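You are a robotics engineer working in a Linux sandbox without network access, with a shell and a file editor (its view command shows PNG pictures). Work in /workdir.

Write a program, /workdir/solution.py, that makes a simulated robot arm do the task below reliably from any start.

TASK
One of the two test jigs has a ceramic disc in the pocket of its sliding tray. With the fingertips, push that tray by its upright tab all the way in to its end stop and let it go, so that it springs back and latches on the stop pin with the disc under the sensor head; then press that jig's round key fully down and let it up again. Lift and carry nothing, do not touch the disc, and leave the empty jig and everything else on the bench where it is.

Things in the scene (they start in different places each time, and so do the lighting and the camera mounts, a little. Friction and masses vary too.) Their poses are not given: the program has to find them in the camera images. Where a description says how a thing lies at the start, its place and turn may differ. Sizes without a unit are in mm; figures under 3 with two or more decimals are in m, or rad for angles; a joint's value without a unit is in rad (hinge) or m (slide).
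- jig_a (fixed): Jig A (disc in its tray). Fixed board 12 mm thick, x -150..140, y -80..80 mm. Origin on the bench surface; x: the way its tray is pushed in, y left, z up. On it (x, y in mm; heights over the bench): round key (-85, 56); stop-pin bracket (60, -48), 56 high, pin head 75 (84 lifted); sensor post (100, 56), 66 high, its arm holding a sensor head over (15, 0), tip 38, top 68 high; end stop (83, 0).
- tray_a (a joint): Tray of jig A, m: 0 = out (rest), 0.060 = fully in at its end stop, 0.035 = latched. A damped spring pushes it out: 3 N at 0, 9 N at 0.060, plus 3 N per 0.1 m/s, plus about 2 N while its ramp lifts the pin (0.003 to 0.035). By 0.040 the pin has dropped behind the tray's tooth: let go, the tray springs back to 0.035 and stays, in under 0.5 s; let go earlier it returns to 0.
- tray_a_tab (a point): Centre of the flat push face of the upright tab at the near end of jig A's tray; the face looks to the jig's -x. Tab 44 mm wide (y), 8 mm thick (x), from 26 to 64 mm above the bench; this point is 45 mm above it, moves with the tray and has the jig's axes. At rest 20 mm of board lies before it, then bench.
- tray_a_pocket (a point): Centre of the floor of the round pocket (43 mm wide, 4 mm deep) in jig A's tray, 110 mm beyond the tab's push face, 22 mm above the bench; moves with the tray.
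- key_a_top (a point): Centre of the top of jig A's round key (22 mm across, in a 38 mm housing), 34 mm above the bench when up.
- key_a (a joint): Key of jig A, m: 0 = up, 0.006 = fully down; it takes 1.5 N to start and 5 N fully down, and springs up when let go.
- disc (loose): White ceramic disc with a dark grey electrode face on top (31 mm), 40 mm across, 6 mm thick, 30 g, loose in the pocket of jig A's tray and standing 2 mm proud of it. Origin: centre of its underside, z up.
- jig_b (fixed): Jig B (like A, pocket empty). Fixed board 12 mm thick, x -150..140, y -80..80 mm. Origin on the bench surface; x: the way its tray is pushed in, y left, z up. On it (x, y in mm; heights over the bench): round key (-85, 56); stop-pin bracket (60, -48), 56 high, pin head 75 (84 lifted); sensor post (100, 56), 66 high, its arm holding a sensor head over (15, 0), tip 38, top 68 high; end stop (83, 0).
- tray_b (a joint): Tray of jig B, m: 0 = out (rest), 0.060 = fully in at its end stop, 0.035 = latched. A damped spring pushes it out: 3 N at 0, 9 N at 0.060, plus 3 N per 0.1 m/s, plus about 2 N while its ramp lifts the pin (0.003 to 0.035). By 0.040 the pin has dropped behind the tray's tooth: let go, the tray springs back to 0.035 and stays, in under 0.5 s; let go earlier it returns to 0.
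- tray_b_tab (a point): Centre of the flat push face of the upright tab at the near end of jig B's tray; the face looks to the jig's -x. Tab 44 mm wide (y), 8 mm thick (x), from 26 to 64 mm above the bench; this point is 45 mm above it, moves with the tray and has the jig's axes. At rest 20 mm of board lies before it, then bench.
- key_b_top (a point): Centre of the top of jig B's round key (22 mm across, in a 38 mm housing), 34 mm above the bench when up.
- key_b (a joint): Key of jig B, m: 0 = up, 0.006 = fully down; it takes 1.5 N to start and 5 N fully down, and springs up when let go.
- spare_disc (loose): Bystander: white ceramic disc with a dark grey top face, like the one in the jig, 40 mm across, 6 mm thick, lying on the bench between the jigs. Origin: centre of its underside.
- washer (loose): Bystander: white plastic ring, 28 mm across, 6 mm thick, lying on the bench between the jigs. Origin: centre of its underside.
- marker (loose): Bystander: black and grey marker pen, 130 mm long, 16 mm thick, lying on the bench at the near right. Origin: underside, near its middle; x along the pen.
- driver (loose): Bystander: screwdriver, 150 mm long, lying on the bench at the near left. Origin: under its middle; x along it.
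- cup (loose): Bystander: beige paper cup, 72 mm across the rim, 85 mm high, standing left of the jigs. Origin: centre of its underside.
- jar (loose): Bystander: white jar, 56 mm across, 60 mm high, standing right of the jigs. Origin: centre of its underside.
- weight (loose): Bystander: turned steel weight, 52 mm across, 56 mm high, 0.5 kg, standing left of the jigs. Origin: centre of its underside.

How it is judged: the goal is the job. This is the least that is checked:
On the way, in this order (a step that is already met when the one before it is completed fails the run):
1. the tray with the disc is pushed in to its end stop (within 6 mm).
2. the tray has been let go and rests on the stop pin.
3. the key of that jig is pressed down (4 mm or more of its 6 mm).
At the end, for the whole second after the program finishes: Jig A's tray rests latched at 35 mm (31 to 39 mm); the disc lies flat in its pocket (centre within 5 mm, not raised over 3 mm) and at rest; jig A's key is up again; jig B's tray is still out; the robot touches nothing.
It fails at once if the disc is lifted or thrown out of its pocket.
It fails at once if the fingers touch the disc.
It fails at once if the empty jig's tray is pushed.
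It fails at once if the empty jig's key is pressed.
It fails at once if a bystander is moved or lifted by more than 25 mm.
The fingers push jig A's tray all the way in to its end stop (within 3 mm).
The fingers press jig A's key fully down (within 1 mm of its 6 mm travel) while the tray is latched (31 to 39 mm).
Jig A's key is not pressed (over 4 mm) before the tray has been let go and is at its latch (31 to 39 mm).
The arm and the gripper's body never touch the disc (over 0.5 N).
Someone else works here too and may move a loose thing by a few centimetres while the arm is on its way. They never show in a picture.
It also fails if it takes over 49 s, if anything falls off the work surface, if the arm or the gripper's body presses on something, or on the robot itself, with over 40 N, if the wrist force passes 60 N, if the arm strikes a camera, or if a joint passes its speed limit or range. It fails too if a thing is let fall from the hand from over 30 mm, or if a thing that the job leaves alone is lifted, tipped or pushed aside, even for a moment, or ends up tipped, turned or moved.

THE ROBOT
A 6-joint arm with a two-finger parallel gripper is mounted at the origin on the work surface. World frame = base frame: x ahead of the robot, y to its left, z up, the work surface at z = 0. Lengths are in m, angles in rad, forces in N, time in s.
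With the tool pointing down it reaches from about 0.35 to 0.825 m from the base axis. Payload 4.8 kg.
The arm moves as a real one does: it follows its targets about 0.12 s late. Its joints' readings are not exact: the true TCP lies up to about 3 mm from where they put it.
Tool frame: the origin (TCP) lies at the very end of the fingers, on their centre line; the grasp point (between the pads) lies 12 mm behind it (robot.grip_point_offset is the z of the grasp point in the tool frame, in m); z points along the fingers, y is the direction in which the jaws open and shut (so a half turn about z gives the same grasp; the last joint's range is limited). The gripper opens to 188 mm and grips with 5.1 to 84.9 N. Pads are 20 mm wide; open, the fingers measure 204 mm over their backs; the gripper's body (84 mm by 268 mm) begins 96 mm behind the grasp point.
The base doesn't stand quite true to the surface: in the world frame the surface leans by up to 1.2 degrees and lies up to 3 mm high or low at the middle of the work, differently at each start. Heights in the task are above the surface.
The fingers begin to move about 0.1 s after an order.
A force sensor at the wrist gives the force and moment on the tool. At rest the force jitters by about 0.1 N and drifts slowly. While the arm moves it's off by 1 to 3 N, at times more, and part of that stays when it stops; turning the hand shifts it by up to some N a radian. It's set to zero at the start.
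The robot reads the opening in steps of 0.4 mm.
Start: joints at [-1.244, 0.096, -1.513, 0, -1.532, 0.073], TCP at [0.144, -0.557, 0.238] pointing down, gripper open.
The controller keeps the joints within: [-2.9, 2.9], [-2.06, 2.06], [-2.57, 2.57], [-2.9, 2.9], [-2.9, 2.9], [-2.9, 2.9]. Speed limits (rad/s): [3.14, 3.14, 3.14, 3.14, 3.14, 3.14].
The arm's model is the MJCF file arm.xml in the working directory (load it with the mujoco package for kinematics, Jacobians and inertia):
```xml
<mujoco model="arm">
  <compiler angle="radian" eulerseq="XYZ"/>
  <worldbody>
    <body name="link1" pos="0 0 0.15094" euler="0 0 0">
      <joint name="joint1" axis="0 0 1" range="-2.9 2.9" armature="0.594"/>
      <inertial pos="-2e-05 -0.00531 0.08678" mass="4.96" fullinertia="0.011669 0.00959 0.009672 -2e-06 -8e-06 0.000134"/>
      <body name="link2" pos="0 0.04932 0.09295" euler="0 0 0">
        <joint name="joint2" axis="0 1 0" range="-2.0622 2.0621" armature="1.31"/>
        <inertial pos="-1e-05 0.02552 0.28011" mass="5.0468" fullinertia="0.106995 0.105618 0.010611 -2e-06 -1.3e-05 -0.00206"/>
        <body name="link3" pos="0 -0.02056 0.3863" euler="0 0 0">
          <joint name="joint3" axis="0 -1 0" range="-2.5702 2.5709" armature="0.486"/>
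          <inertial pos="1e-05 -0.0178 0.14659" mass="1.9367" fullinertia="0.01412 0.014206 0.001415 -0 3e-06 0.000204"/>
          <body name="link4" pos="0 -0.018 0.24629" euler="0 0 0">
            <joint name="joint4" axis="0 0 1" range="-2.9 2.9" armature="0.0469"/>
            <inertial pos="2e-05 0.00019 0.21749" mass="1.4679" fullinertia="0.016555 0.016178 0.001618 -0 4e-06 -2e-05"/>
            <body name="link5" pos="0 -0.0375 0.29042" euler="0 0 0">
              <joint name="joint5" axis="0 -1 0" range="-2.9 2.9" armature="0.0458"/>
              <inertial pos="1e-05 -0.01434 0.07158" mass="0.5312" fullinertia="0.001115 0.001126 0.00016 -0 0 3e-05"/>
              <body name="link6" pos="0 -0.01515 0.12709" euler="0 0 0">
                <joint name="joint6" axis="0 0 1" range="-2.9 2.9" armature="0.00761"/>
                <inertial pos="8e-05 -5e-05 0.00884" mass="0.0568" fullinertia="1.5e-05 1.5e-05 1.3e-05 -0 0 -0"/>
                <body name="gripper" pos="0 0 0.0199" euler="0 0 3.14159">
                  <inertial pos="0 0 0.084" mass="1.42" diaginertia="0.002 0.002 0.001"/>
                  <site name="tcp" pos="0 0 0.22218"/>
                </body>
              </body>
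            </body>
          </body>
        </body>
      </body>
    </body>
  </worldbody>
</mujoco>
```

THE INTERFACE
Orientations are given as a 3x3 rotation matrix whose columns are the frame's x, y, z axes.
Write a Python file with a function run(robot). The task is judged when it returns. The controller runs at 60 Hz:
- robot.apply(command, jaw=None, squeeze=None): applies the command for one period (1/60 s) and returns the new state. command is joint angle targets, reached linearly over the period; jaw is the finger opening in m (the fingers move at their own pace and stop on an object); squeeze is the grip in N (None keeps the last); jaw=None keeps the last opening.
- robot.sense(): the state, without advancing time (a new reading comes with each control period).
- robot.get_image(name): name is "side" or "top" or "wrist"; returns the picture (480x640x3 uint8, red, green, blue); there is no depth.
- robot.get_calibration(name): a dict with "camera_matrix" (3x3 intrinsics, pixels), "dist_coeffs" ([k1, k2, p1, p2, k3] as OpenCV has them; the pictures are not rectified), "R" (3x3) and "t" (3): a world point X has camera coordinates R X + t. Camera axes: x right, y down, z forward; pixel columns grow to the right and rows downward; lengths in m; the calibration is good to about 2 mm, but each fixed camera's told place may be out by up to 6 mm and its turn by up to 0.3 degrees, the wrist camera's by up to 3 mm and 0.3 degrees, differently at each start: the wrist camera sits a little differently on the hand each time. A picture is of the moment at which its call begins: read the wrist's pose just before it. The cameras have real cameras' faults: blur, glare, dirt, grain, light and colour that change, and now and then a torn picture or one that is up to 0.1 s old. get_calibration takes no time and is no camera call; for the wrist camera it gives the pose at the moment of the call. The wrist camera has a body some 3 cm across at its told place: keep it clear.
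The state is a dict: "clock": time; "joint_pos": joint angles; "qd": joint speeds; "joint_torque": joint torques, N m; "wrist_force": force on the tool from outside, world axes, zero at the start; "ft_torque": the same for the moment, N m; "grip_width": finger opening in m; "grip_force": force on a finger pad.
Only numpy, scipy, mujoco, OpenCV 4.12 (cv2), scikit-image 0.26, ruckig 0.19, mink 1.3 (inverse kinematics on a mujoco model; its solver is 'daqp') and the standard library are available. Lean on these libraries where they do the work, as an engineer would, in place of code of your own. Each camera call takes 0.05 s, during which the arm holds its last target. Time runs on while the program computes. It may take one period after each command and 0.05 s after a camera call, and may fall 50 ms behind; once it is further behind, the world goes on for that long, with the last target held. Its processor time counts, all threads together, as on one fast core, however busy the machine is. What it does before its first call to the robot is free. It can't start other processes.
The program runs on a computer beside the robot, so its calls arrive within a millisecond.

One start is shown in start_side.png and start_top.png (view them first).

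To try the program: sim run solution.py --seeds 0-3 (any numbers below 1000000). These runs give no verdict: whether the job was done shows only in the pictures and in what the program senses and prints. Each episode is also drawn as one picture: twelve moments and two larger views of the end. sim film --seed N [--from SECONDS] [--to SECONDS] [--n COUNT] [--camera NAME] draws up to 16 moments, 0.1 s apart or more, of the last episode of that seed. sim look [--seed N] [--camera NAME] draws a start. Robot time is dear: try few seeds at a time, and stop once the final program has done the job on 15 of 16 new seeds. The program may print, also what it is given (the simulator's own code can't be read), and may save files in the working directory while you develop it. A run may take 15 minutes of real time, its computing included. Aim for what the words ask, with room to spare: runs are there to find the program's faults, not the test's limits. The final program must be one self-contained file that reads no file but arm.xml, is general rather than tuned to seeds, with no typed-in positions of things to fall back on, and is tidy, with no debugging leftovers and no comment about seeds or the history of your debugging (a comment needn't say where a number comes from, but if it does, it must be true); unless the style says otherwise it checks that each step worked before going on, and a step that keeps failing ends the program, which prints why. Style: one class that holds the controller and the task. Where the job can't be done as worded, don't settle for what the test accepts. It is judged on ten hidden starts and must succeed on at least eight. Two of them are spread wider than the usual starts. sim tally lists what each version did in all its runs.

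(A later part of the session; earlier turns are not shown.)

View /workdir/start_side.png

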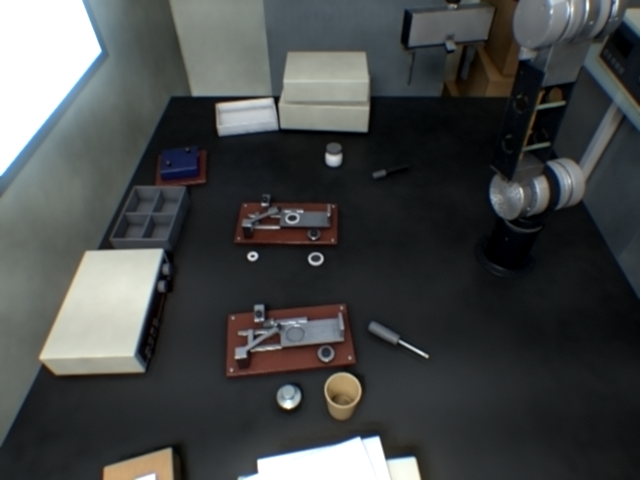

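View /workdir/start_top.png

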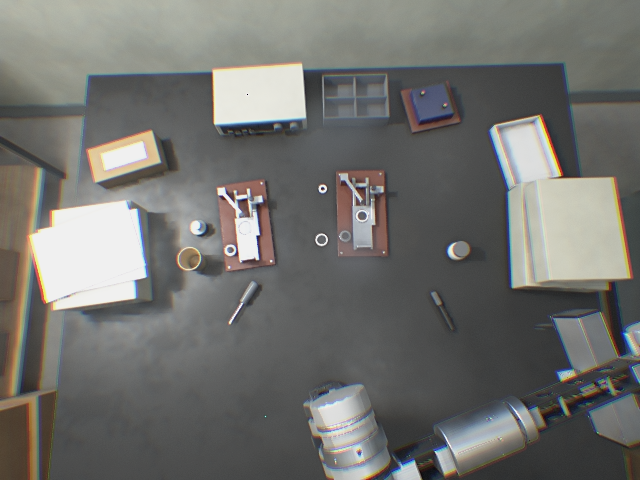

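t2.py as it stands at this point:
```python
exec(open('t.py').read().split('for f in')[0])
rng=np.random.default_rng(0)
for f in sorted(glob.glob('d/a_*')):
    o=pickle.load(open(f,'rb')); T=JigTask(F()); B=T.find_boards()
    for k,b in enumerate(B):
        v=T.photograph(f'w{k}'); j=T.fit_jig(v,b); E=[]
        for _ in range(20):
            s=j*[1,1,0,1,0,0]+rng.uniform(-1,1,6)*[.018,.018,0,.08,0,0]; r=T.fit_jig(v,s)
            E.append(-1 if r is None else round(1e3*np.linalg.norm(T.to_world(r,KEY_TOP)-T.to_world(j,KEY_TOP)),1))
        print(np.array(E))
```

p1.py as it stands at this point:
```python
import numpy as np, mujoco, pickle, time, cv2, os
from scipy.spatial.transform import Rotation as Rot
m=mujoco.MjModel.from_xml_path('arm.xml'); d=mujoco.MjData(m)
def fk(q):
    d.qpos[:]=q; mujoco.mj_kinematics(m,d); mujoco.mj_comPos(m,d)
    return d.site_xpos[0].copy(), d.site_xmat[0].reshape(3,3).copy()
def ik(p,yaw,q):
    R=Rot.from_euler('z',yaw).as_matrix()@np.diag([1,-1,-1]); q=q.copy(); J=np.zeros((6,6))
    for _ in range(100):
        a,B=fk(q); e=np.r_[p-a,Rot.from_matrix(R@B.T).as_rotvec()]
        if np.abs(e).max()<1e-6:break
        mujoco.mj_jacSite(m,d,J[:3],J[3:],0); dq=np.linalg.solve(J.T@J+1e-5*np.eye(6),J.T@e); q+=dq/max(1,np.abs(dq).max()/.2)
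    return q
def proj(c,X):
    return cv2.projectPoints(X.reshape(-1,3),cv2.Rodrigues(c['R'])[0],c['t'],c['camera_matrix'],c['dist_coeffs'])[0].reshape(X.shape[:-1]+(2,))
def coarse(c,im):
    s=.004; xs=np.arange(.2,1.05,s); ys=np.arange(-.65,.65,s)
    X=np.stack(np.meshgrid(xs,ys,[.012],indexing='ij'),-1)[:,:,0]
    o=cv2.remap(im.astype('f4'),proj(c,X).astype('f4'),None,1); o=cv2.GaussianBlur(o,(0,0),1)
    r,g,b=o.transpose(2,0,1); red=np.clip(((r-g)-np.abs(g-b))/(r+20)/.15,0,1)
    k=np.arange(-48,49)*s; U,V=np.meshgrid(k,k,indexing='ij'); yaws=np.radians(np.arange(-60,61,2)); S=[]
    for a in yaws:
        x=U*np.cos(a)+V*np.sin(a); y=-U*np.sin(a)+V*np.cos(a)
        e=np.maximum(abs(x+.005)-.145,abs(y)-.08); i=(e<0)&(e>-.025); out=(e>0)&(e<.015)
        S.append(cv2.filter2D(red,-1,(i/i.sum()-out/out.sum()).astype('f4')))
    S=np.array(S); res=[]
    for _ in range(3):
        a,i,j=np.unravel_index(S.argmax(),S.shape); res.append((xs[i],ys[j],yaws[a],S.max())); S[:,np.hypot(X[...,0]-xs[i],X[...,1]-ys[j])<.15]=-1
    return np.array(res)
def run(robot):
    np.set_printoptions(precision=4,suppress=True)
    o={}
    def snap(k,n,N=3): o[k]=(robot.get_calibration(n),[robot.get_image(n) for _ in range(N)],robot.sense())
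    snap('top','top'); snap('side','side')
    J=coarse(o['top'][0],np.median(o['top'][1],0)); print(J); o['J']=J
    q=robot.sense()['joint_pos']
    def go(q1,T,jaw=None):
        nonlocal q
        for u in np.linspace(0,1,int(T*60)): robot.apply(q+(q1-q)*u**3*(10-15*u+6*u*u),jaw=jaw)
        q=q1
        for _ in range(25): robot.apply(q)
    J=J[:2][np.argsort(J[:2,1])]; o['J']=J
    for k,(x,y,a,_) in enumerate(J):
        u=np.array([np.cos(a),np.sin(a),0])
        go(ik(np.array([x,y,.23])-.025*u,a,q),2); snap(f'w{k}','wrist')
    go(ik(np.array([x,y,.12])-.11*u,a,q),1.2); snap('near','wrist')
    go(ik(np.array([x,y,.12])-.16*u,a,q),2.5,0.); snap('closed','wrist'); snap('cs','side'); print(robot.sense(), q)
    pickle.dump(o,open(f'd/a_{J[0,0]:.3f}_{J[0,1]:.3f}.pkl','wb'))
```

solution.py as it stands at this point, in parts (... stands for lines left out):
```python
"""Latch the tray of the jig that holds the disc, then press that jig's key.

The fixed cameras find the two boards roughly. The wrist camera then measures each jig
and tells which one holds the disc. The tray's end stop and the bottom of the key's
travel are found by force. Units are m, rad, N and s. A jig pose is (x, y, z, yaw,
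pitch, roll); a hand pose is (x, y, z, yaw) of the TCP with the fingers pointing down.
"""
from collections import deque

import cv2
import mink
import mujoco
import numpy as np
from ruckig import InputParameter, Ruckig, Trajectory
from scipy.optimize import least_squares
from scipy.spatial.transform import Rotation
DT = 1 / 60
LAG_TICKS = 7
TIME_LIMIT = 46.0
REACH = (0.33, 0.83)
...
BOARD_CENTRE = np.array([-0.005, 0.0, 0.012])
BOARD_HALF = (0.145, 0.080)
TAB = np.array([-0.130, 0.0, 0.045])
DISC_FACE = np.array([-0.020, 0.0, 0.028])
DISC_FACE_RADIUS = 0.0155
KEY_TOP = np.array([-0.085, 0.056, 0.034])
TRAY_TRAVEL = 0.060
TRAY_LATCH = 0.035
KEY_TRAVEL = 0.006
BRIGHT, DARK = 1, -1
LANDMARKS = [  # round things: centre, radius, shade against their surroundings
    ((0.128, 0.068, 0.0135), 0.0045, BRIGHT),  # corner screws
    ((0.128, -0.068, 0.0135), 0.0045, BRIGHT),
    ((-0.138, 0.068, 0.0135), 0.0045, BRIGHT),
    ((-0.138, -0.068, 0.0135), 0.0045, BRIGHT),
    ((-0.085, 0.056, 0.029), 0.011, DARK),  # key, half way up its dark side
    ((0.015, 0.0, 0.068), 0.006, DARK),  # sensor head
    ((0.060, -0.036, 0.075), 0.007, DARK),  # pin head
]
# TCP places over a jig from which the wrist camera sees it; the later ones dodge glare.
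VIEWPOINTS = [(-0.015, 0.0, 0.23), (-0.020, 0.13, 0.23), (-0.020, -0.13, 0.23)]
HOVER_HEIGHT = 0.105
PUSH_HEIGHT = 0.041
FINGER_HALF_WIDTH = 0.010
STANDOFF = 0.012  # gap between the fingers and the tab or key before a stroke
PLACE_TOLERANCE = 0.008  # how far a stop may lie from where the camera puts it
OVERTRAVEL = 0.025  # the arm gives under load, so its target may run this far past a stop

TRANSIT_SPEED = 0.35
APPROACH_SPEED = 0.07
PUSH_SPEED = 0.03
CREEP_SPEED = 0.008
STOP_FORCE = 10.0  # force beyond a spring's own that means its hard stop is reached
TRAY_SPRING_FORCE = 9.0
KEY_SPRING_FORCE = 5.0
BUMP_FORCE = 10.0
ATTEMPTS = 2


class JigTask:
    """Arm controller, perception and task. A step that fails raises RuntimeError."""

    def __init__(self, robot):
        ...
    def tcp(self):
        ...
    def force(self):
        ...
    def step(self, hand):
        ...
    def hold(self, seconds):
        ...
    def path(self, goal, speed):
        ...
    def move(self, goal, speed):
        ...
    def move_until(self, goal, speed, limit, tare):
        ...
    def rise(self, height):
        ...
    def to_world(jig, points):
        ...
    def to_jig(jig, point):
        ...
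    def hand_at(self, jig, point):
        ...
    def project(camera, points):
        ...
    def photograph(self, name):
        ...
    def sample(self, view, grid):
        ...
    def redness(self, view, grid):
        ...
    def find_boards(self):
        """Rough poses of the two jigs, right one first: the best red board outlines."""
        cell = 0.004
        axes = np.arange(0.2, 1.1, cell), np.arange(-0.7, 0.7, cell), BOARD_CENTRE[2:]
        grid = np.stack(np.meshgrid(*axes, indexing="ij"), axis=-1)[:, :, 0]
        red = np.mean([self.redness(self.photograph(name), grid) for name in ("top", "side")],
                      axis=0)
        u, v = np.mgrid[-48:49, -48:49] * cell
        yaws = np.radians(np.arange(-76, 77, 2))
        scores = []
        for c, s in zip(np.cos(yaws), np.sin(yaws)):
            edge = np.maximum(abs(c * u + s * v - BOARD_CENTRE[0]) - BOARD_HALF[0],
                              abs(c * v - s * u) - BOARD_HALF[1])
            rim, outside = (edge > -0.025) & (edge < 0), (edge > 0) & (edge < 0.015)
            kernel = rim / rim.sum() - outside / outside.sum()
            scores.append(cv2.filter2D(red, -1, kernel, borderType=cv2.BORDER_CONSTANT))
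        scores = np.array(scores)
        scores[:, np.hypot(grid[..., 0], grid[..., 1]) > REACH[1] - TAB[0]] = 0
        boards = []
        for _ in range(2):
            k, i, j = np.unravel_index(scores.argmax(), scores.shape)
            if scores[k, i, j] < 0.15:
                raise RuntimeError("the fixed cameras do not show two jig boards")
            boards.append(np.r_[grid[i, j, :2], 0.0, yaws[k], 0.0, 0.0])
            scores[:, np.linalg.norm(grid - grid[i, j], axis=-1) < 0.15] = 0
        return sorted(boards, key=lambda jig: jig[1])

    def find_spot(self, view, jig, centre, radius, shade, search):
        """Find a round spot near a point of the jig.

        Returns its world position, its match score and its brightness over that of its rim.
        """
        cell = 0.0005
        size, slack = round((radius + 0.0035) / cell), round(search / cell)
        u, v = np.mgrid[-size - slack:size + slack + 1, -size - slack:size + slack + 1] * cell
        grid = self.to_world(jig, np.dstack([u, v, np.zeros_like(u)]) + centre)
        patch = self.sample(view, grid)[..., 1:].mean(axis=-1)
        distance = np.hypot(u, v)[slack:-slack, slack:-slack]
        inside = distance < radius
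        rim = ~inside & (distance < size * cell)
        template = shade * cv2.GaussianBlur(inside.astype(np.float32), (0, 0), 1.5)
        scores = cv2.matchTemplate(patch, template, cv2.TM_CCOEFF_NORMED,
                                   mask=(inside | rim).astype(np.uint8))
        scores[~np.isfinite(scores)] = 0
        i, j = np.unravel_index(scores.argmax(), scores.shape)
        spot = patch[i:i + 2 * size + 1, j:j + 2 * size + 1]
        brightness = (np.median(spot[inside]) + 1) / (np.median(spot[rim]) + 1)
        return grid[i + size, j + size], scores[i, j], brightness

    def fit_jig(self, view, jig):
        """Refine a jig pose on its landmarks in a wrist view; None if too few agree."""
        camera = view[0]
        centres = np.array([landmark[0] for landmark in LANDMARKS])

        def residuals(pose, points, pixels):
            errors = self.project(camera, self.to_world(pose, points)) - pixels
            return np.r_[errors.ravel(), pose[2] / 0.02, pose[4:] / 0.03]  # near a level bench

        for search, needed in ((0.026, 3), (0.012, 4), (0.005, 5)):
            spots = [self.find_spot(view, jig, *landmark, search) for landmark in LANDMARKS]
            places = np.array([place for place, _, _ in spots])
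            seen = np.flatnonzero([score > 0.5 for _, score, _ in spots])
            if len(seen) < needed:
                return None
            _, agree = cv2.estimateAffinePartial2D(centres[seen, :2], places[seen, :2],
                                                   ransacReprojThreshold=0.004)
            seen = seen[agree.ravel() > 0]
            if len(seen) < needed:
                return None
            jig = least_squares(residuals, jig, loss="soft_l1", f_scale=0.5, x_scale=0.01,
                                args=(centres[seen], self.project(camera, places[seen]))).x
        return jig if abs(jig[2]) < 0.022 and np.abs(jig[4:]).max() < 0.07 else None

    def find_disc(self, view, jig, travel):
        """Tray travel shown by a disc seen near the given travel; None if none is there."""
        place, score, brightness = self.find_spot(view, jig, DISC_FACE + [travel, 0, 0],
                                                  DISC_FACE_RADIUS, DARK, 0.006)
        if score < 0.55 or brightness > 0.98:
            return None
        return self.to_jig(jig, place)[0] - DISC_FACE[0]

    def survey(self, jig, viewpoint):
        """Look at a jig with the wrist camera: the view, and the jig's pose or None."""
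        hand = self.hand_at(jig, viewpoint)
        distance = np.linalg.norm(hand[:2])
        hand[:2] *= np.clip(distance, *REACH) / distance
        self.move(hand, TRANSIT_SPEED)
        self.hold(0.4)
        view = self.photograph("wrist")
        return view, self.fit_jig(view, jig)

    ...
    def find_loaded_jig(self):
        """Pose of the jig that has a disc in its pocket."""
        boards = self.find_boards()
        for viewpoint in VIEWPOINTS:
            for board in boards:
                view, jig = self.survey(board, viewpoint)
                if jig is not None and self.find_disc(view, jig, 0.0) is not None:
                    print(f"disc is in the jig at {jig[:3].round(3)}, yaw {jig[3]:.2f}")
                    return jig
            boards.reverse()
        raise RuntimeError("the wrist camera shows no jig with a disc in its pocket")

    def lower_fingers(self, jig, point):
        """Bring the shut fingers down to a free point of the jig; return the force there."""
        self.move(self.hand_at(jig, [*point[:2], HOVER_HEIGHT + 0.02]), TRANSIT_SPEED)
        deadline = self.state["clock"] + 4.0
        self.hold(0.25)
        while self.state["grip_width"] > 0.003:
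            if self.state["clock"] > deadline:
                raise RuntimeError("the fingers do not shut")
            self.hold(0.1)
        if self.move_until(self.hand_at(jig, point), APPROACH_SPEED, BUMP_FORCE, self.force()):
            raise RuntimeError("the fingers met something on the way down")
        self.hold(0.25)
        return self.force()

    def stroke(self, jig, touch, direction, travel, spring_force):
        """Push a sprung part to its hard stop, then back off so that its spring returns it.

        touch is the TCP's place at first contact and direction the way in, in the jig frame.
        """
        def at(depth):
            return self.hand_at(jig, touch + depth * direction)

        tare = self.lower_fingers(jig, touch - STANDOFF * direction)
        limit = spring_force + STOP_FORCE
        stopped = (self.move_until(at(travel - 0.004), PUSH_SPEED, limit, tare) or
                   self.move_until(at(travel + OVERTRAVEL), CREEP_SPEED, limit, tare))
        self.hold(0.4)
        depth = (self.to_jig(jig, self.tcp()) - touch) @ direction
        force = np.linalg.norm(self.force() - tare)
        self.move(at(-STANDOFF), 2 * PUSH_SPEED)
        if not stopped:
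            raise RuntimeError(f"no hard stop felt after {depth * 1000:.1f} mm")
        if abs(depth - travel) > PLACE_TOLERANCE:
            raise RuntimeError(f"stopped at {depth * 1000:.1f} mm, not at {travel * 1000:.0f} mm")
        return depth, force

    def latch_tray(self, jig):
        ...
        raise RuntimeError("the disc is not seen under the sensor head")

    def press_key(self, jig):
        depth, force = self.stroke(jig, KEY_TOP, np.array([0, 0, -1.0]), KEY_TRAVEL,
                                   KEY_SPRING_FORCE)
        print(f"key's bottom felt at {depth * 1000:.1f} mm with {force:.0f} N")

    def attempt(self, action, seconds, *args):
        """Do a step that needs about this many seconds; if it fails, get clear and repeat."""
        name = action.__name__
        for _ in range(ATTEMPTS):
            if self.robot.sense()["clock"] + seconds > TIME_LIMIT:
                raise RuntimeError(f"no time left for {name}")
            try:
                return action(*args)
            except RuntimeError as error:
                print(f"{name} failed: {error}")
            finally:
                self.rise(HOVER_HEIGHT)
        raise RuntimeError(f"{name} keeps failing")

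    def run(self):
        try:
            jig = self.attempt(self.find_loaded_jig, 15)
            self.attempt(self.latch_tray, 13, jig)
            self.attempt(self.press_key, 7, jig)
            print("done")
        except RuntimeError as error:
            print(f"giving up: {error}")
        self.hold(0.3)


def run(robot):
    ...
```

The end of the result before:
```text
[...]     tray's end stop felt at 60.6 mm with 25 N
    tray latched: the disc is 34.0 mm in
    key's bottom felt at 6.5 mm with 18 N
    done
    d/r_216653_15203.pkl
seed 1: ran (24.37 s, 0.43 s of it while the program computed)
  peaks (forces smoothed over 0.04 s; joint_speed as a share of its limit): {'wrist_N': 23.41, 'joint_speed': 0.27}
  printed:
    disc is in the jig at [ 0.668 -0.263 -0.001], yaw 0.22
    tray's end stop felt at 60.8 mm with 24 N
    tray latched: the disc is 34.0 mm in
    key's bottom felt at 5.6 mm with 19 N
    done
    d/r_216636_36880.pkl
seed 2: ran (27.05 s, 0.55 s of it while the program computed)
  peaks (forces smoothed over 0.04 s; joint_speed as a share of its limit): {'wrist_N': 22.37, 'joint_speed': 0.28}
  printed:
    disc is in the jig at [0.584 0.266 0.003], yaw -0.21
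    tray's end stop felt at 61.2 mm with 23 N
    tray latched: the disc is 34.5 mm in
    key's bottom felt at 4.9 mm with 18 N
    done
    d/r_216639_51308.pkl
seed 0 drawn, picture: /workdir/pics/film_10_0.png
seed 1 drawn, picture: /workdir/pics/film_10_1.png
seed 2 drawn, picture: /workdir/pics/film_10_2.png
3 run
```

```bash
cd /workdir; cat > v.py <<'E'
import pickle,sys,numpy as np,cv2
from solution import *
np.set_printoptions(precision=4,suppress=True,linewidth=170)
T=JigTask.__new__(JigTask)
L,V=pickle.load(open('d/r_216653_15203.pkl','rb'))
W=[v[2] for v in V[3:]]; W+=[W[0]*0]*9
cv2.imwrite('m.png',np.vstack([np.hstack(W[i:i+3]) for i in (0,3)])[...,::-1])
for v in V[3:]:
    print(v[3],v[4]); j=v[3] if v[4] is None else v[4]; w=(v[1],v[2].astype('f4'))
    S=[T.find_spot(w,j,*l,.005) for l in LANDMARKS]
    print('  ',[(((T.to_jig(j,s[0])-l[0])[:2]*1e3).round(1).tolist(),round(float(s[1]),2)) for s,l in zip(S,LANDMARKS)],T.find_spot(w,j,DISC_FACE+[.035,0,0],DISC_FACE_RADIUS,DARK,.006)[1:])
L,V=pickle.load(open('d/r_216636_36880.pkl','rb')); j=V[2][4]
np.set_printoptions(precision=2)
for r in L[(L[:,0]>L[-1,0]-4.6)&(L[:,0]<L[-1,0]-.8)][::4]: print(np.r_[r[0],T.to_jig(j,r[1:4])*1e3,T.to_jig(j,r[5:8])*1e3,r[8:14],r[14]*1e3])
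E
python3 v.py
```

View /workdir/m.png

View /workdir/pics/film_10_2.png

```text
[ 0.532   0.256   0.     -0.2094  0.      0.    ] [ 0.5292  0.2498  0.0064 -0.25    0.0101  0.0129]
   [([-0.0, 0.5], 0.89), ([-0.5, 0.0], 0.97), ([-0.5, 0.0], 0.8), ([-0.0, 0.5], 0.94), ([1.0, -1.5], 0.53), ([-2.0, 0.5], 0.49), ([-0.0, -0.0], 0.71)] (np.float32(0.2716433), np.float32(0.89009184))
[ 0.5292  0.2498  0.0064 -0.25    0.0101  0.0129] [ 0.5295  0.2498  0.0062 -0.2516  0.0112  0.0205]
   [([0.0, 0.5], 0.89), ([0.0, -0.5], 0.95), ([0.5, -0.0], 0.69), ([-0.0, -0.0], 0.89), ([1.0, -2.5], 0.41), ([-1.5, 5.0], 0.42), ([0.0, 0.0], 0.84)] (np.float32(0.47408715), np.float32(0.968338))
[ 0.5292  0.2498  0.0064 -0.25    0.0101  0.0129] [ 0.5277  0.2503  0.0048 -0.249   0.0071  0.0068]
   [([0.0, -0.0], 0.98), ([0.0, 0.0], 0.98), ([-1.0, -0.0], 0.97), ([-0.0, 0.5], 0.97), ([1.0, -1.5], 0.91), ([-0.5, -0.5], 0.75), ([0.0, 3.0], 0.66)] (np.float32(0.5200939), np.float32(0.64351285))
[ 0.5292  0.2498  0.0064 -0.25    0.0101  0.0129] None
   [([1.0, 1.5], 0.91), ([0.5, 0.5], 0.98), ([5.0, 4.5], 0.13), ([0.5, 0.0], 0.88), ([3.5, -2.5], 0.45), ([0.5, -3.5], 0.46), ([1.0, -4.5], 0.57)] (np.float32(0.7154268), np.float32(0.8263634))
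[ 0.5292  0.2498  0.0064 -0.25    0.0101  0.0129] [ 0.5296  0.2496  0.0055 -0.252   0.0144  0.0183]
   [([-0.0, 0.5], 0.89), ([0.0, 0.0], 0.97), ([0.0, 0.5], 0.73), ([-0.5, 0.0], 0.93), ([1.0, -2.5], 0.5), ([-3.0, 5.0], 0.42), ([-0.0, -0.0], 0.78)] (np.float32(0.5574943), np.float32(0.91869545))
[ 18.48 -85.    56.    60.76 -84.93  56.    68.48   0.36   7.12  -0.72   0.11  -0.     0.12   0.39]
[ 18.55 -85.    56.    56.09 -84.93  56.02  63.79   0.36   7.07  -0.43   0.11  -0.     0.11   0.39]
[ 18.62 -85.    56.    51.54 -84.92  56.03  59.1    0.95   7.37  -1.15   0.1    0.03   0.1    0.39]
[ 18.68 -85.    56.    47.95 -84.93  56.06  54.47   1.05   6.25  -1.04   0.11  -0.01   0.12   0.39]
[ 18.75 -85.    56.    46.3  -85.05  56.15  50.3    0.72   6.9   -0.8    0.09  -0.     0.11   0.39]
[ 18.82 -85.    56.    46.   -85.17  56.24  47.5    0.77   6.76  -1.86   0.11   0.04   0.1    0.39]
[ 18.88 -85.    56.    46.   -85.08  56.18  46.38   0.87   6.9   -1.25   0.11  -0.01   0.09   0.39]
[ 18.95 -85.    56.    46.   -84.9   56.07  46.2    1.09   6.94  -1.4    0.1   -0.01   0.09   0.39]
[ 19.02 -85.    56.    46.   -84.8   56.02  46.2    0.96   6.89  -1.23   0.1   -0.01   0.1    0.39]
[ 19.08 -85.    56.    46.   -84.72  56.15  46.18   0.96   6.71  -1.3    0.09  -0.     0.11   0.39]
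[ 19.15 -85.    56.    46.   -84.69  56.21  46.17   0.89   6.7   -1.46   0.1   -0.01   0.11   0.39]
[ 19.22 -85.    56.    46.   -84.68  56.23  46.16   0.98   6.91  -1.23   0.12  -0.02   0.11   0.39]
[ 19.28 -85.    56.    45.61 -84.69  56.2   46.17   0.91   6.85  -1.32   0.09   0.     0.1    0.39]
[ 19.35 -85.    56.    44.09 -84.63  56.18  46.13   1.01   6.95  -1.22   0.11  -0.01   0.12   0.39]
[ 19.42 -85.    56.    42.1  -84.56  56.15  45.12   1.18   6.95  -0.91   0.11  -0.02   0.11   0.39]
[ 19.48 -85.    56.    40.1  -84.8   56.28  43.22   0.51   6.58  -1.39   0.1    0.     0.11   0.39]
[ 19.55 -85.    56.    38.1  -84.86  56.34  41.22   0.89   6.95  -1.63   0.08   0.     0.1    0.39]
[ 19.62 -85.    56.    36.1  -84.88  56.35  39.23   0.35   7.11  -1.09   0.1   -0.01   0.11   0.39]
[ 19.68 -85.    56.    34.1  -84.86  56.35  37.24  -0.02   6.66  -1.13   0.1    0.     0.12   0.39]
[ 19.75 -85.    56.    32.48 -84.84  56.36  35.27   0.73   6.39  -1.27   0.11   0.02   0.11   0.39]
[ 19.82 -85.    56.    32.01 -84.84  56.35  33.73   0.91   7.01   0.53   0.16   0.12   0.12   0.39]
[ 19.88 -85.    56.    32.   -84.84  56.35  32.82   0.52   7.27   0.85   0.17   0.14   0.13   0.39]
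[ 19.95 -85.    56.    32.   -84.84  56.34  32.5    0.16   7.48   1.27   0.2    0.2    0.11   0.39]
[ 20.02 -85.    56.    31.92 -84.84  56.34  32.38  -0.     7.51   1.3    0.21   0.23   0.11   0.39]
[ 20.08 -85.    56.    31.42 -84.84  56.34  32.26  -0.3    7.59   1.53   0.21   0.27   0.09   0.39]
[ 20.15 -85.    56.    30.89 -84.83  56.34  31.93  -0.39   7.69   1.83   0.23   0.28   0.11   0.39]
[ 20.22 -85.    56.    30.36 -84.83  56.34  31.44  -0.45   7.98   2.11   0.21   0.3    0.12   0.39]
[ 20.28 -85.    56.    29.82 -84.84  56.34  30.91  -0.54   7.79   2.14   0.23   0.33   0.09   0.39]
[ 20.35 -85.    56.    29.29 -84.84  56.33  30.38  -0.33   7.71   2.37   0.24   0.35   0.1    0.39]
[ 20.42 -85.    56.    28.76 -84.84  56.33  29.85  -0.38   8.05   2.55   0.26   0.39   0.11   0.39]
[ 20.48 -85.    56.    28.22 -84.84  56.33  29.33  -0.52   7.76   2.79   0.26   0.41   0.11   0.39]
[ 20.55 -85.    56.    27.69 -84.84  56.33  28.8   -0.72   7.73   3.6    0.27   0.43   0.1    0.39]
[ 20.62 -85.    56.    27.16 -84.85  56.33  28.62  -1.56   7.98   6.16   0.34   0.58   0.11   0.39]
[ 20.68 -85.    56.    26.62 -84.83  56.32  28.56  -2.19   8.58   9.2    0.49   0.82   0.1    0.39]
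[ 20.75 -85.    56.    26.09 -84.83  56.31  28.51  -2.85   8.95  11.15   0.57   0.98   0.12   0.39]
[ 20.82 -85.    56.    25.56 -84.82  56.31  28.47  -3.49   9.26  13.28   0.66   1.14   0.09   0.39]
[ 20.88 -85.    56.    25.16 -84.82  56.31  28.42  -4.24   9.43  15.31   0.7    1.31   0.1    0.39]
[ 20.95 -85.    56.    25.69 -84.81  56.31  28.39  -4.56   9.64  16.52   0.74   1.42   0.09   0.39]
[ 21.02 -85.    56.    25.96 -84.81  56.31  28.39  -4.56   9.66  16.55   0.73   1.41   0.09   0.39]
[ 21.08 -85.    56.    25.96 -84.81  56.31  28.39  -4.56   9.75  16.49   0.74   1.39   0.09   0.39]
[ 21.15 -85.    56.    25.96 -84.81  56.31  28.39  -4.53   9.71  16.41   0.73   1.4    0.1    0.39]
[ 21.22 -85.    56.    25.96 -84.81  56.31  28.39  -4.48   9.72  16.59   0.73   1.4    0.09   0.39]
[ 21.28 -85.    56.    25.96 -84.81  56.31  28.39  -4.47   9.71  16.53   0.74   1.41   0.1    0.39]
[ 21.35 -85.    56.    25.96 -84.81  56.31  28.39  -4.55   9.78  16.5    0.75   1.4    0.09   0.39]
[ 21.42 -85.    56.    25.98 -84.81  56.31  28.39  -4.48   9.75  16.59   0.73   1.41   0.08   0.39]
[ 21.48 -85.    56.    26.62 -84.81  56.31  28.39  -4.52   9.8   16.5    0.74   1.41   0.09   0.39]
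[ 21.55 -85.    56.    28.93 -84.81  56.31  28.39  -4.52   9.83  16.59   0.75   1.4    0.09   0.39]
[ 21.62 -85.    56.    32.61 -84.81  56.31  28.39  -4.46   9.72  16.52   0.73   1.39   0.11   0.39]
[ 21.68 -85.    56.    36.61 -84.89  56.35  28.48   0.12   7.88  12.04   0.29   0.3    0.09   0.39]
[ 21.75 -85.    56.    40.59 -84.88  56.37  28.8    1.03   6.6    2.55   0.03  -0.04   0.12   0.39]
[ 21.82 -85.    56.    43.96 -84.87  56.37  31.19   1.12   7.08   1.82   0.04  -0.04   0.12   0.39]
[ 21.88 -85.    56.    45.67 -84.95  56.35  35.39   0.97   6.7   -0.74   0.12  -0.06   0.11   0.39]
[ 21.95 -85.    56.    46.   -85.74  56.5   38.88   1.07   7.31  -1.42   0.11   0.01   0.1    0.39]
[ 22.02 -85.    56.    46.08 -86.1   56.58  41.46   0.57   7.12  -1.22   0.1    0.01   0.11   0.39]
[ 22.08 -85.01  56.    47.06 -85.97  56.45  42.97   1.34   7.1   -1.38   0.11  -0.     0.11   0.39]
[ 22.15 -85.05  56.01  50.11 -85.88  56.39  44.32   1.17   7.28  -2.09   0.11   0.01   0.11   0.39]
[ 22.22 -85.11  56.02  56.05 -85.9   56.4   46.73   1.53   7.22  -1.86   0.09  -0.01   0.11   0.39]
```

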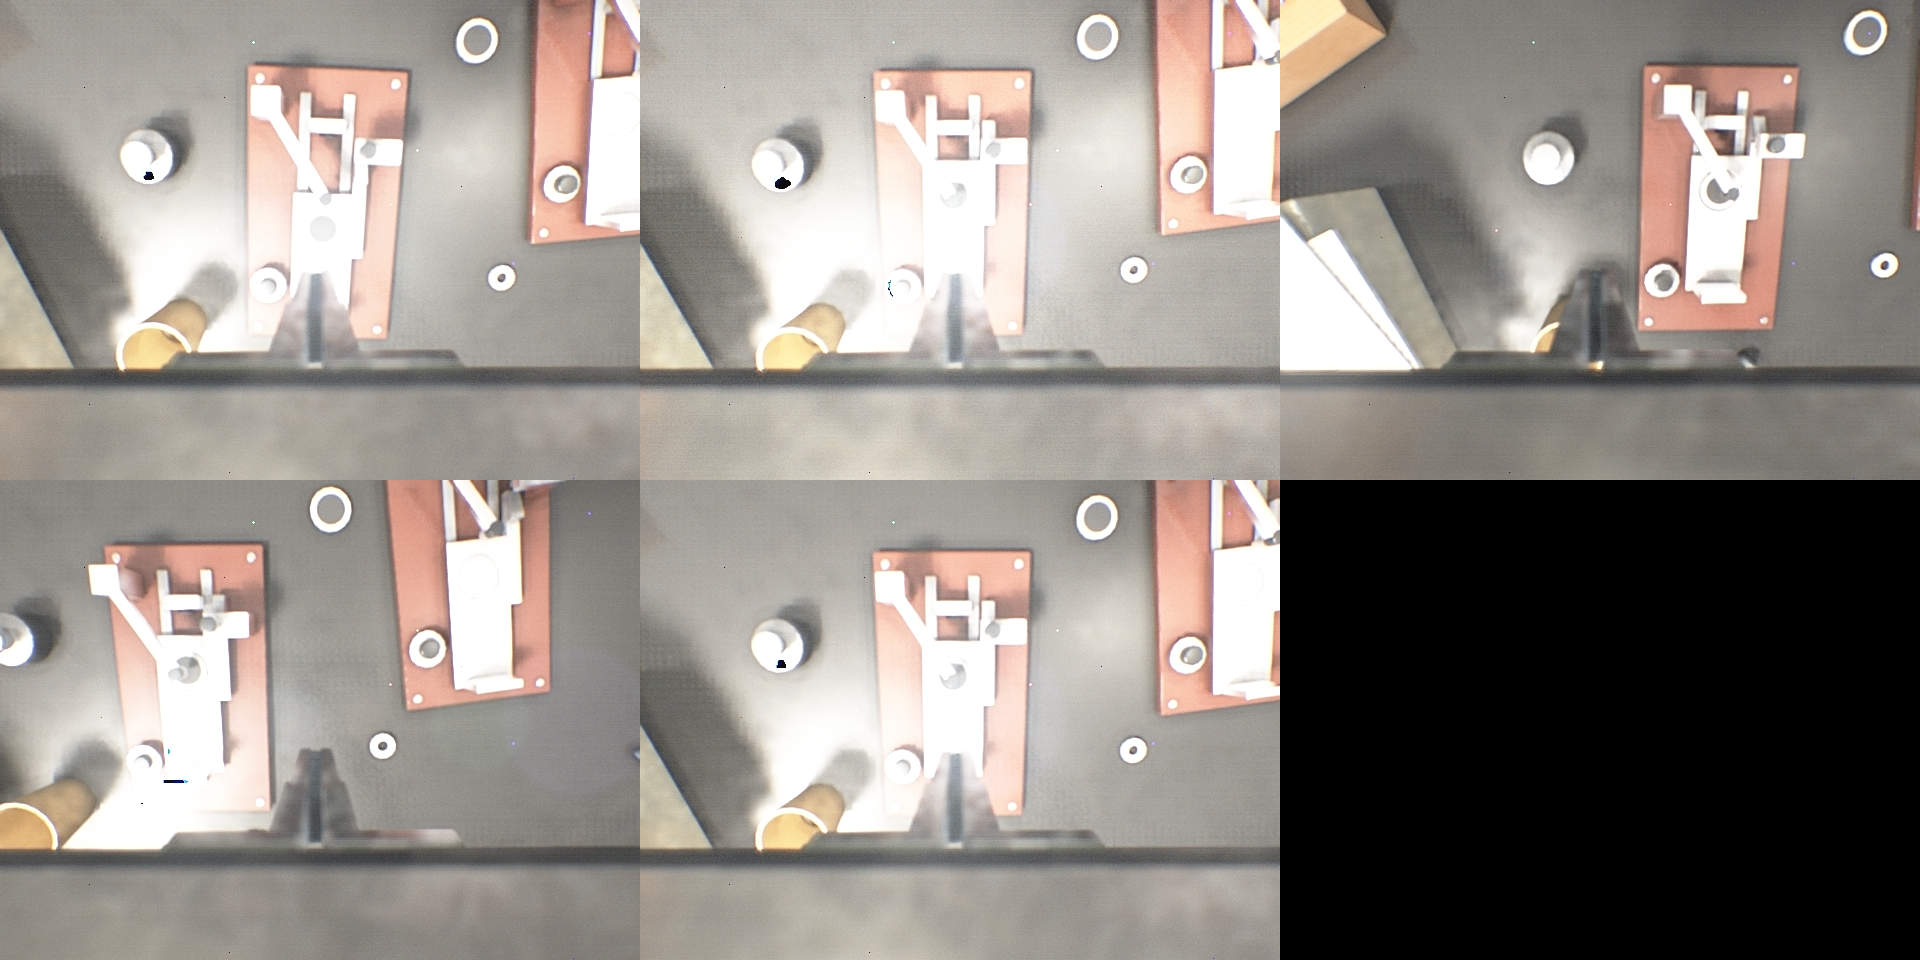

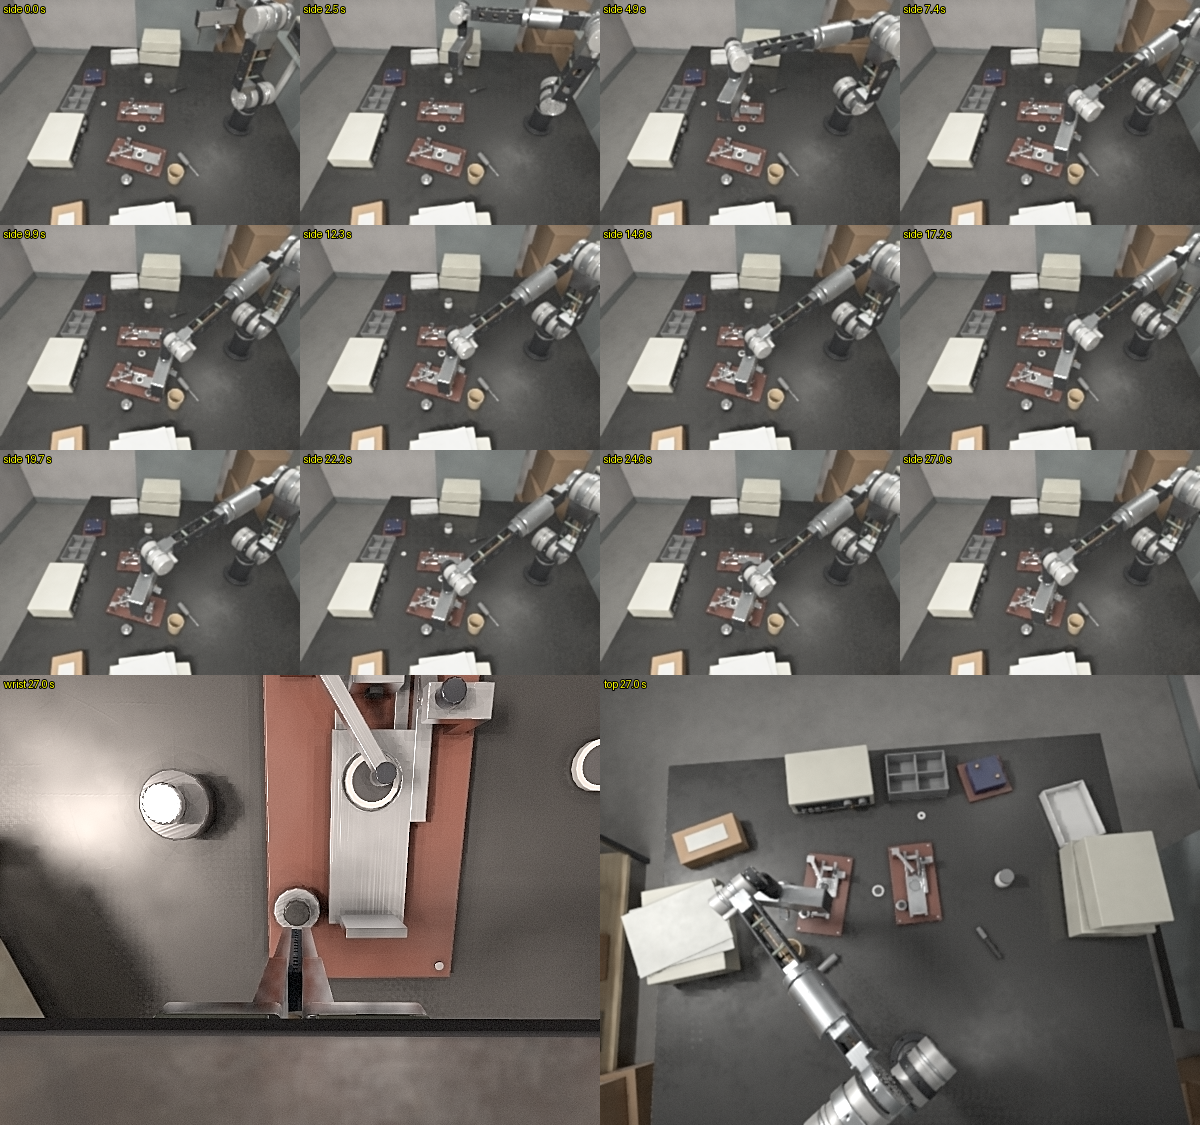

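```bash
cd /workdir; cat > ed.py <<'E'
s=open('solution.py').read()
def rep(a,b):
    global s
    assert s.count(a)==1,a
    s=s.replace(a,b)
def between(a,b,t):
    global s
    s=s[:s.index(a)]+t+s[s.index(b):]
between("    def find_disc","    def survey",'''    def has_disc(self, view, jig):
        """Whether the disc's dark face shows in the pocket of a jig whose tray is out."""
        return self.find_spot(view, jig, DISC_FACE, DISC_FACE_RADIUS, DARK, 0.005)[1] > 0.65

''')
rep('''"""Find a round spot near a point of the jig.

        Returns its world position, its match score and its brightness over that of its rim.
        """''','"""World position and match score of a round spot near a point of the jig."""')
between("        inside = distance < radius","    def fit_jig",'''        template = shade * cv2.GaussianBlur((distance < radius).astype(np.float32), (0, 0), 1.5)
        weights = (distance < size * cell).astype(np.float32)
        weights /= weights.sum()
        template -= np.sum(weights * template)
        template /= np.sqrt(np.sum(weights * template ** 2))
        mean = cv2.matchTemplate(patch, weights, cv2.TM_CCORR)
        variance = cv2.matchTemplate(patch ** 2, weights, cv2.TM_CCORR) - mean ** 2
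        # Normalised correlation, with a noise floor so that a burnt-out patch scores nothing.
        scores = cv2.matchTemplate(patch, weights * template, cv2.TM_CCORR) / np.sqrt(variance + 4)
        i, j = np.unravel_index(scores.argmax(), scores.shape)
        return grid[i + size, j + size], scores[i, j]

''')
rep("for place, _, _ in spots","for place, _ in spots")
rep("score > 0.5 for _, score, _ in spots","score > 0.45 for _, score in spots")
between("            for board in boards:","    def lower_fingers",'''            surveys = [self.survey(board, viewpoint) for board in boards]
            loaded = [jig for view, jig in surveys if jig is not None and self.has_disc(view, jig)]
            if len(loaded) == 1:
                print(f"disc is in the jig at {loaded[0][:3].round(3)}, yaw {loaded[0][3]:.2f}")
                return loaded[0]
            boards.reverse()
        raise RuntimeError("the wrist camera does not show which jig holds the disc")

''')
between("    def stroke","    def attempt",'''    def release(self, goal):
        """Back off from a sprung part; return how far it followed the fingers."""
        start, outward = self.tcp(), goal[:3] - self.hand[:3]
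        outward /= np.linalg.norm(outward)
        samples = []
        for hand in self.path(goal, PUSH_SPEED):
            self.step(hand)
            distance = (self.tcp() - start) @ outward
            if distance > 0.001:  # off the hard stop
                samples.append((distance, self.state["wrist_force"] @ outward))
        if not samples:
            return 0.0
        distances, forces = np.array(samples).T
        parting = np.cumsum(forces - forces.mean()).argmax()  # where the force steps down
        return distances[parting]

    def stroke(self, name, jig, touch, direction, travel, spring_force, rebound):
        """Push a sprung part to its hard stop, let it go and check that it springs back.

        touch is the TCP's place at first contact and direction the way in, in the jig frame;
        rebound is how far the part should come back from its stop.
        """
        def at(depth):
            return self.hand_at(jig, touch + depth * direction)

        tare = self.lower_fingers(jig, touch - STANDOFF * direction)
        limit = spring_force + STOP_FORCE
        stopped = (self.move_until(at(travel - 0.004), PUSH_SPEED, limit, tare) or
                   self.move_until(at(travel + OVERTRAVEL), CREEP_SPEED, limit, tare))
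        self.hold(0.4)
        depth = (self.to_jig(jig, self.tcp()) - touch) @ direction
        force = np.linalg.norm(self.force() - tare)
        followed = self.release(at(-STANDOFF))
        print(f"{name}: pushed {depth * 1000:.1f} mm with {force:.0f} N, "
              f"felt it spring back {followed * 1000:.1f} mm")
        if not stopped or abs(depth - travel) > PLACE_TOLERANCE:
            raise RuntimeError(f"the {name}'s stop was not felt near {travel * 1000:.0f} mm")
        if abs(followed - rebound) > REBOUND_TOLERANCE:
            raise RuntimeError(f"the {name} did not spring back by {rebound * 1000:.0f} mm")

    def latch_tray(self, jig):
        touch = np.array([TAB[0] - FINGER_HALF_WIDTH, TAB[1], PUSH_HEIGHT])
        self.stroke("tray", jig, touch, np.array([1.0, 0.0, 0.0]), TRAY_TRAVEL,
                    TRAY_SPRING_FORCE, TRAY_TRAVEL - TRAY_LATCH)

    def press_key(self, jig):
        self.stroke("key", jig, KEY_TOP, np.array([0.0, 0.0, -1.0]), KEY_TRAVEL,
                    KEY_SPRING_FORCE, KEY_TRAVEL)

''')
rep("OVERTRAVEL = ","REBOUND_TOLERANCE = 0.004\nOVERTRAVEL = ")
rep("self.latch_tray, 13","self.latch_tray, 12")
open('solution.py','w').write(s)
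E
python3 ed.py && python3 t2.py && cat solution.py tail.txt > dev.py && rm d/r_* && sim run dev.py --seeds 0 && sim run dev.py --seeds 3-6
```

```text
[0.3 0.4 0.5 0.1 0.1 0.5 0.4 0.3 0.6 0.2 0.6 0.4 0.2 0.3 0.1 0.1 0.1 0.6 0.2 0.4]
[0.3 0.3 0.4 0.3 0.5 0.2 0.3 0.4 0.1 0.2 0.2 0.3 0.1 0.1 0.1 0.3 0.3 0.1 0.3 0.1]
[0.2 0.3 0.5 0.4 0.3 0.3 0.3 0.1 0.3 0.2 0.4 0.2 0.1 0.2 0.1 0.5 0.1 0.3 0.2 0.3]
[0.3 0.4 0.4 0.8 0.4 0.5 0.7 0.2 0.8 0.2 0.2 0.5 0.3 0.5 0.1 0.7 0.2 0.4 0.1 0.5]
[0.2 0.1 0.1 0.7 0.4 0.3 0.1 0.3 0.3 0.2 0.2 0.1 0.6 0.2 0.4 0.5 0.4 0.3 0.9 0.6]
[0.4 0.3 0.1 0.3 0.2 0.3 0.1 0.2 0.2 0.1 0.2 0.2 0.4 0.4 0.1 0.1 0.3 0.6 0.2 0.1]
[0.2 0.4 0.2 0.1 0.2 0.3 0.2 0.3 0.3 0.4 0.1 0.2 0.4 0.4 0.1 0.1 0.2 0.2 0.2 0.2]
[0.1 0.2 0.4 0.6 0.  0.2 0.2 0.2 0.1 0.3 0.8 0.5 0.3 0.3 0.1 0.6 0.2 0.3 0.1 0.1]
seed 0: ran (26.28 s, 0.35 s of it while the program computed)
  peaks (forces smoothed over 0.04 s; joint_speed as a share of its limit): {'wrist_N': 22.64, 'joint_speed': 0.24}
  printed:
    disc is in the jig at [0.529 0.25  0.006], yaw -0.25
    tray: pushed 61.0 mm with 23 N, felt it spring back 25.3 mm
    key: pushed 5.8 mm with 18 N, felt it spring back 6.3 mm
    done
    d/r_216860_15203.pkl
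seed 0 drawn, picture: /workdir/pics/film_11_0.png
1 run
seed 3: ran (26.27 s, 0.35 s of it while the program computed)
  peaks (forces smoothed over 0.04 s; joint_speed as a share of its limit): {'wrist_N': 23.72, 'joint_speed': 0.23}
  printed:
    disc is in the jig at [ 0.556 -0.195 -0.001], yaw 0.03
    tray: pushed 59.0 mm with 24 N, felt it spring back 25.1 mm
    key: pushed 6.6 mm with 18 N, felt it spring back 6.0 mm
    done
    d/r_216889_17217.pkl
seed 4: ran (24.95 s, 0.22 s of it while the program computed)
  peaks (forces smoothed over 0.04 s; joint_speed as a share of its limit): {'wrist_N': 22.48, 'joint_speed': 0.28}
  printed:
    disc is in the jig at [ 0.716  0.075 -0.   ], yaw -0.22
    tray: pushed 59.3 mm with 23 N, felt it spring back 25.1 mm
    key: pushed 3.4 mm with 18 N, felt it spring back 5.5 mm
    done
    d/r_216888_16192.pkl
seed 5: ran (26.71 s, 0.24 s of it while the program computed)
  peaks (forces smoothed over 0.04 s; joint_speed as a share of its limit): {'wrist_N': 24.51, 'joint_speed': 0.21}
  printed:
    disc is in the jig at [ 0.663 -0.227 -0.005], yaw -0.12
    tray: pushed 56.8 mm with 24 N, felt it spring back 25.0 mm
    key: pushed 3.7 mm with 18 N, felt it spring back 5.6 mm
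    done
    d/r_216895_54793.pkl
seed 6: ran (25.36 s, 0.21 s of it while the program computed)
  peaks (forces smoothed over 0.04 s; joint_speed as a share of its limit): {'wrist_N': 24.63, 'joint_speed': 0.25}
  printed:
    disc is in the jig at [0.606 0.054 0.005], yaw -0.07
    tray: pushed 60.1 mm with 25 N, felt it spring back 25.2 mm
    key: pushed 7.8 mm with 19 N, felt it spring back 5.9 mm
    done
    d/r_216893_9009.pkl
seed 3 drawn, picture: /workdir/pics/film_15_3.png
seed 4 drawn, picture: /workdir/pics/film_15_4.png
seed 5 drawn, picture: /workdir/pics/film_15_5.png
seed 6 drawn, picture: /workdir/pics/film_15_6.png
4 run
```

```bash
cd /workdir; python3 - <<'E'
s=open('solution.py').read()
s=s.replace("        return distances[parting]\n","        drop = forces[:parting + 1].mean() - forces[parting:].mean()\n        return distances[parting] if drop > MIN_SPRING_FORCE else 0.0\n").replace("BUMP_FORCE = ","MIN_SPRING_FORCE = 0.7\nBUMP_FORCE = ")
s=s.replace("""travel are found by force. Units are m, rad, N and s. A jig pose is (x, y, z, yaw,
pitch, roll); a hand pose is (x, y, z, yaw) of the TCP with the fingers pointing down.""","""travel are found by force, and so is how far each springs back when it is let go.

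Units are m, rad, N and s. A jig pose is (x, y, z, yaw, pitch, roll); a hand pose is
(x, y, z, yaw) of the TCP with the fingers pointing down.""")
open('solution.py','w').write(s)
E
cat > v.py <<'E'
import pickle,glob,numpy as np
src=open('solution.py').read().replace("for _ in range(2):\n            k, i, j = np.unravel_index(scores.argmax(), scores.shape)","for _ in range(3):\n            k, i, j = np.unravel_index(scores.argmax(), scores.shape); print(round(float(scores.max()),2),end=' ')").replace("< 0.15:","< 0:")
exec(src)
T=JigTask.__new__(JigTask)
for f in glob.glob('d/r_*'):
    L,V=pickle.load(open(f,'rb')); T.photograph=lambda n:[(v[1],v[2].astype('f4')) for v in V if v[0]==n][0]
    T.find_boards(); print()
    for v in V[2:]:
        w=(v[1],v[2].astype('f4')); j=v[4]
        print('  ',((j-v[3])[:4]*1e3).round(),[round(float(T.find_spot(w,j,*l,.005)[1]),2) for l in LANDMARKS],'disc',T.find_spot(w,j,DISC_FACE,DISC_FACE_RADIUS,DARK,.005)[1])
o=pickle.load(open('d/p0.pkl','rb'))
for a,b in [((138,211),(257,459)),((146,277),(380,437)),((139,298),(416,457))]:
    r=least_squares(lambda X:np.r_[T.project(o['top'][0],X)-a,T.project(o['side'][0],X)-b],[.5,.5,.1]); print(r.x,r.fun)
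E
python3 v.py; sim run solution.py --seeds 100-107 | grep -v "drawn\|printed"
```

```text
0.49 0.46 0.19 
   [-0.  9. -1. -1.] [0.98, 0.96, 0.96, 0.92, 0.88, 0.68, 0.83] disc 0.9757971
   [ 1.  6.  3. 23.] [0.99, 0.97, 0.96, 0.95, 0.89, 0.62, 0.79] disc -0.09648819
0.52 0.47 0.22 
   [ 11.   1.  -5. -14.] [0.83, 0.95, 0.97, 0.96, 0.9, 0.71, 0.86] disc 0.9630498
   [ 8. -4.  4. -3.] [0.76, 0.94, 0.99, 0.91, 0.88, 0.72, 0.82] disc 0.029208558
0.5 0.46 0.16 
   [ -2.   1.   3. -15.] [0.94, 0.98, 0.91, 0.96, 0.87, 0.74, 0.94] disc -0.0011009772
   [ -3.  -6.   6. -39.] [0.88, 0.97, 0.72, 0.94, 0.53, 0.48, 0.71] disc 0.7814372
0.46 0.44 0.22 
   [  3.   2.   4. -24.] [0.8, 0.98, 0.97, 0.96, 0.94, 0.6, 0.74] disc 0.05438823
   [ 6.  2.  5. -0.] [0.75, 0.97, 0.97, 0.98, 0.92, 0.66, 0.82] disc 0.89817923
0.51 0.47 0.19 
   [ 9. -2.  2. 15.] [0.6, 0.97, 0.99, 0.97, 0.89, 0.69, 0.84] disc -0.05010947
   [ 8. -5. -0. -6.] [0.69, 0.97, 0.98, 0.98, 0.91, 0.68, 0.84] disc 0.96564704
[0.60171808 0.56716462 0.08782872] [-1.13922245  7.03451088 -3.87376522 -1.3529542 ]
[0.38762045 0.5197957  0.11413481] [-2.42072941  8.79365505 -5.36394561 -1.53230995]
[0.32401912 0.54445534 0.10006321] [-3.25587558 10.24878475 -6.2802224  -1.63890468]
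seed 100: ran (26.01 s, 0.19 s of it while the program computed)
  peaks (forces smoothed over 0.04 s; joint_speed as a share of its limit): {'wrist_N': 23.22, 'joint_speed': 0.32}
    disc is in the jig at [ 0.668  0.212 -0.001], yaw -0.24
    tray: pushed 60.9 mm with 23 N, felt it spring back 25.2 mm
    key: pushed 6.2 mm with 17 N, felt it spring back 6.0 mm
    done
seed 101: ran (26.62 s, 0.27 s of it while the program computed)
  peaks (forces smoothed over 0.04 s; joint_speed as a share of its limit): {'wrist_N': 24.16, 'joint_speed': 0.29}
    disc is in the jig at [ 0.614 -0.132  0.002], yaw 0.04
    tray: pushed 60.3 mm with 25 N, felt it spring back 25.1 mm
    key: pushed 5.3 mm with 18 N, felt it spring back 6.2 mm
    done
seed 102: ran (24.89 s, 0.21 s of it while the program computed)
  peaks (forces smoothed over 0.04 s; joint_speed as a share of its limit): {'wrist_N': 23.62, 'joint_speed': 0.35}
    disc is in the jig at [ 0.553  0.223 -0.   ], yaw -0.11
    tray: pushed 57.9 mm with 23 N, felt it spring back 25.2 mm
    key: pushed 1.9 mm with 18 N, felt it spring back 4.6 mm
    done
seed 103: ran (27.96 s, 0.24 s of it while the program computed)
  peaks (forces smoothed over 0.04 s; joint_speed as a share of its limit): {'wrist_N': 22.76, 'joint_speed': 0.28}
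    disc is in the jig at [ 0.564 -0.331 -0.002], yaw 0.17
    tray: pushed 60.5 mm with 23 N, felt it spring back 25.1 mm
    key: pushed 5.0 mm with 18 N, felt it spring back 5.3 mm
    done
seed 104: ran (25.55 s, 0.3 s of it while the program computed)
  peaks (forces smoothed over 0.04 s; joint_speed as a share of its limit): {'wrist_N': 22.94, 'joint_speed': 0.26}
    disc is in the jig at [0.642 0.107 0.001], yaw -0.20
    tray: pushed 60.6 mm with 24 N, felt it spring back 25.2 mm
    key: pushed 5.4 mm with 18 N, felt it spring back 6.6 mm
    done
seed 105: ran (25.9 s, 0.2 s of it while the program computed)
  peaks (forces smoothed over 0.04 s; joint_speed as a share of its limit): {'wrist_N': 21.88, 'joint_speed': 0.3}
    disc is in the jig at [0.675 0.232 0.003], yaw 0.00
    tray: pushed 59.4 mm with 22 N, felt it spring back 25.1 mm
    key: pushed 5.4 mm with 18 N, felt it spring back 5.6 mm
    done
seed 106: ran (26.82 s, 0.19 s of it while the program computed)
  peaks (forces smoothed over 0.04 s; joint_speed as a share of its limit): {'wrist_N': 23.54, 'joint_speed': 0.22}
    disc is in the jig at [ 0.629 -0.217 -0.   ], yaw -0.03
    tray: pushed 58.3 mm with 25 N, felt it spring back 25.1 mm
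    key: pushed 6.5 mm with 18 N, felt it spring back 5.7 mm
    done
seed 107: ran (24.86 s, 0.23 s of it while the program computed)
  peaks (forces smoothed over 0.04 s; joint_speed as a share of its limit): {'wrist_N': 23.38, 'joint_speed': 0.25}
    disc is in the jig at [ 0.571  0.178 -0.001], yaw 0.11
    tray: pushed 58.6 mm with 24 N, felt it spring back 25.1 mm
    key: pushed 4.2 mm with 19 N, felt it spring back 5.2 mm
    done
8 run
```

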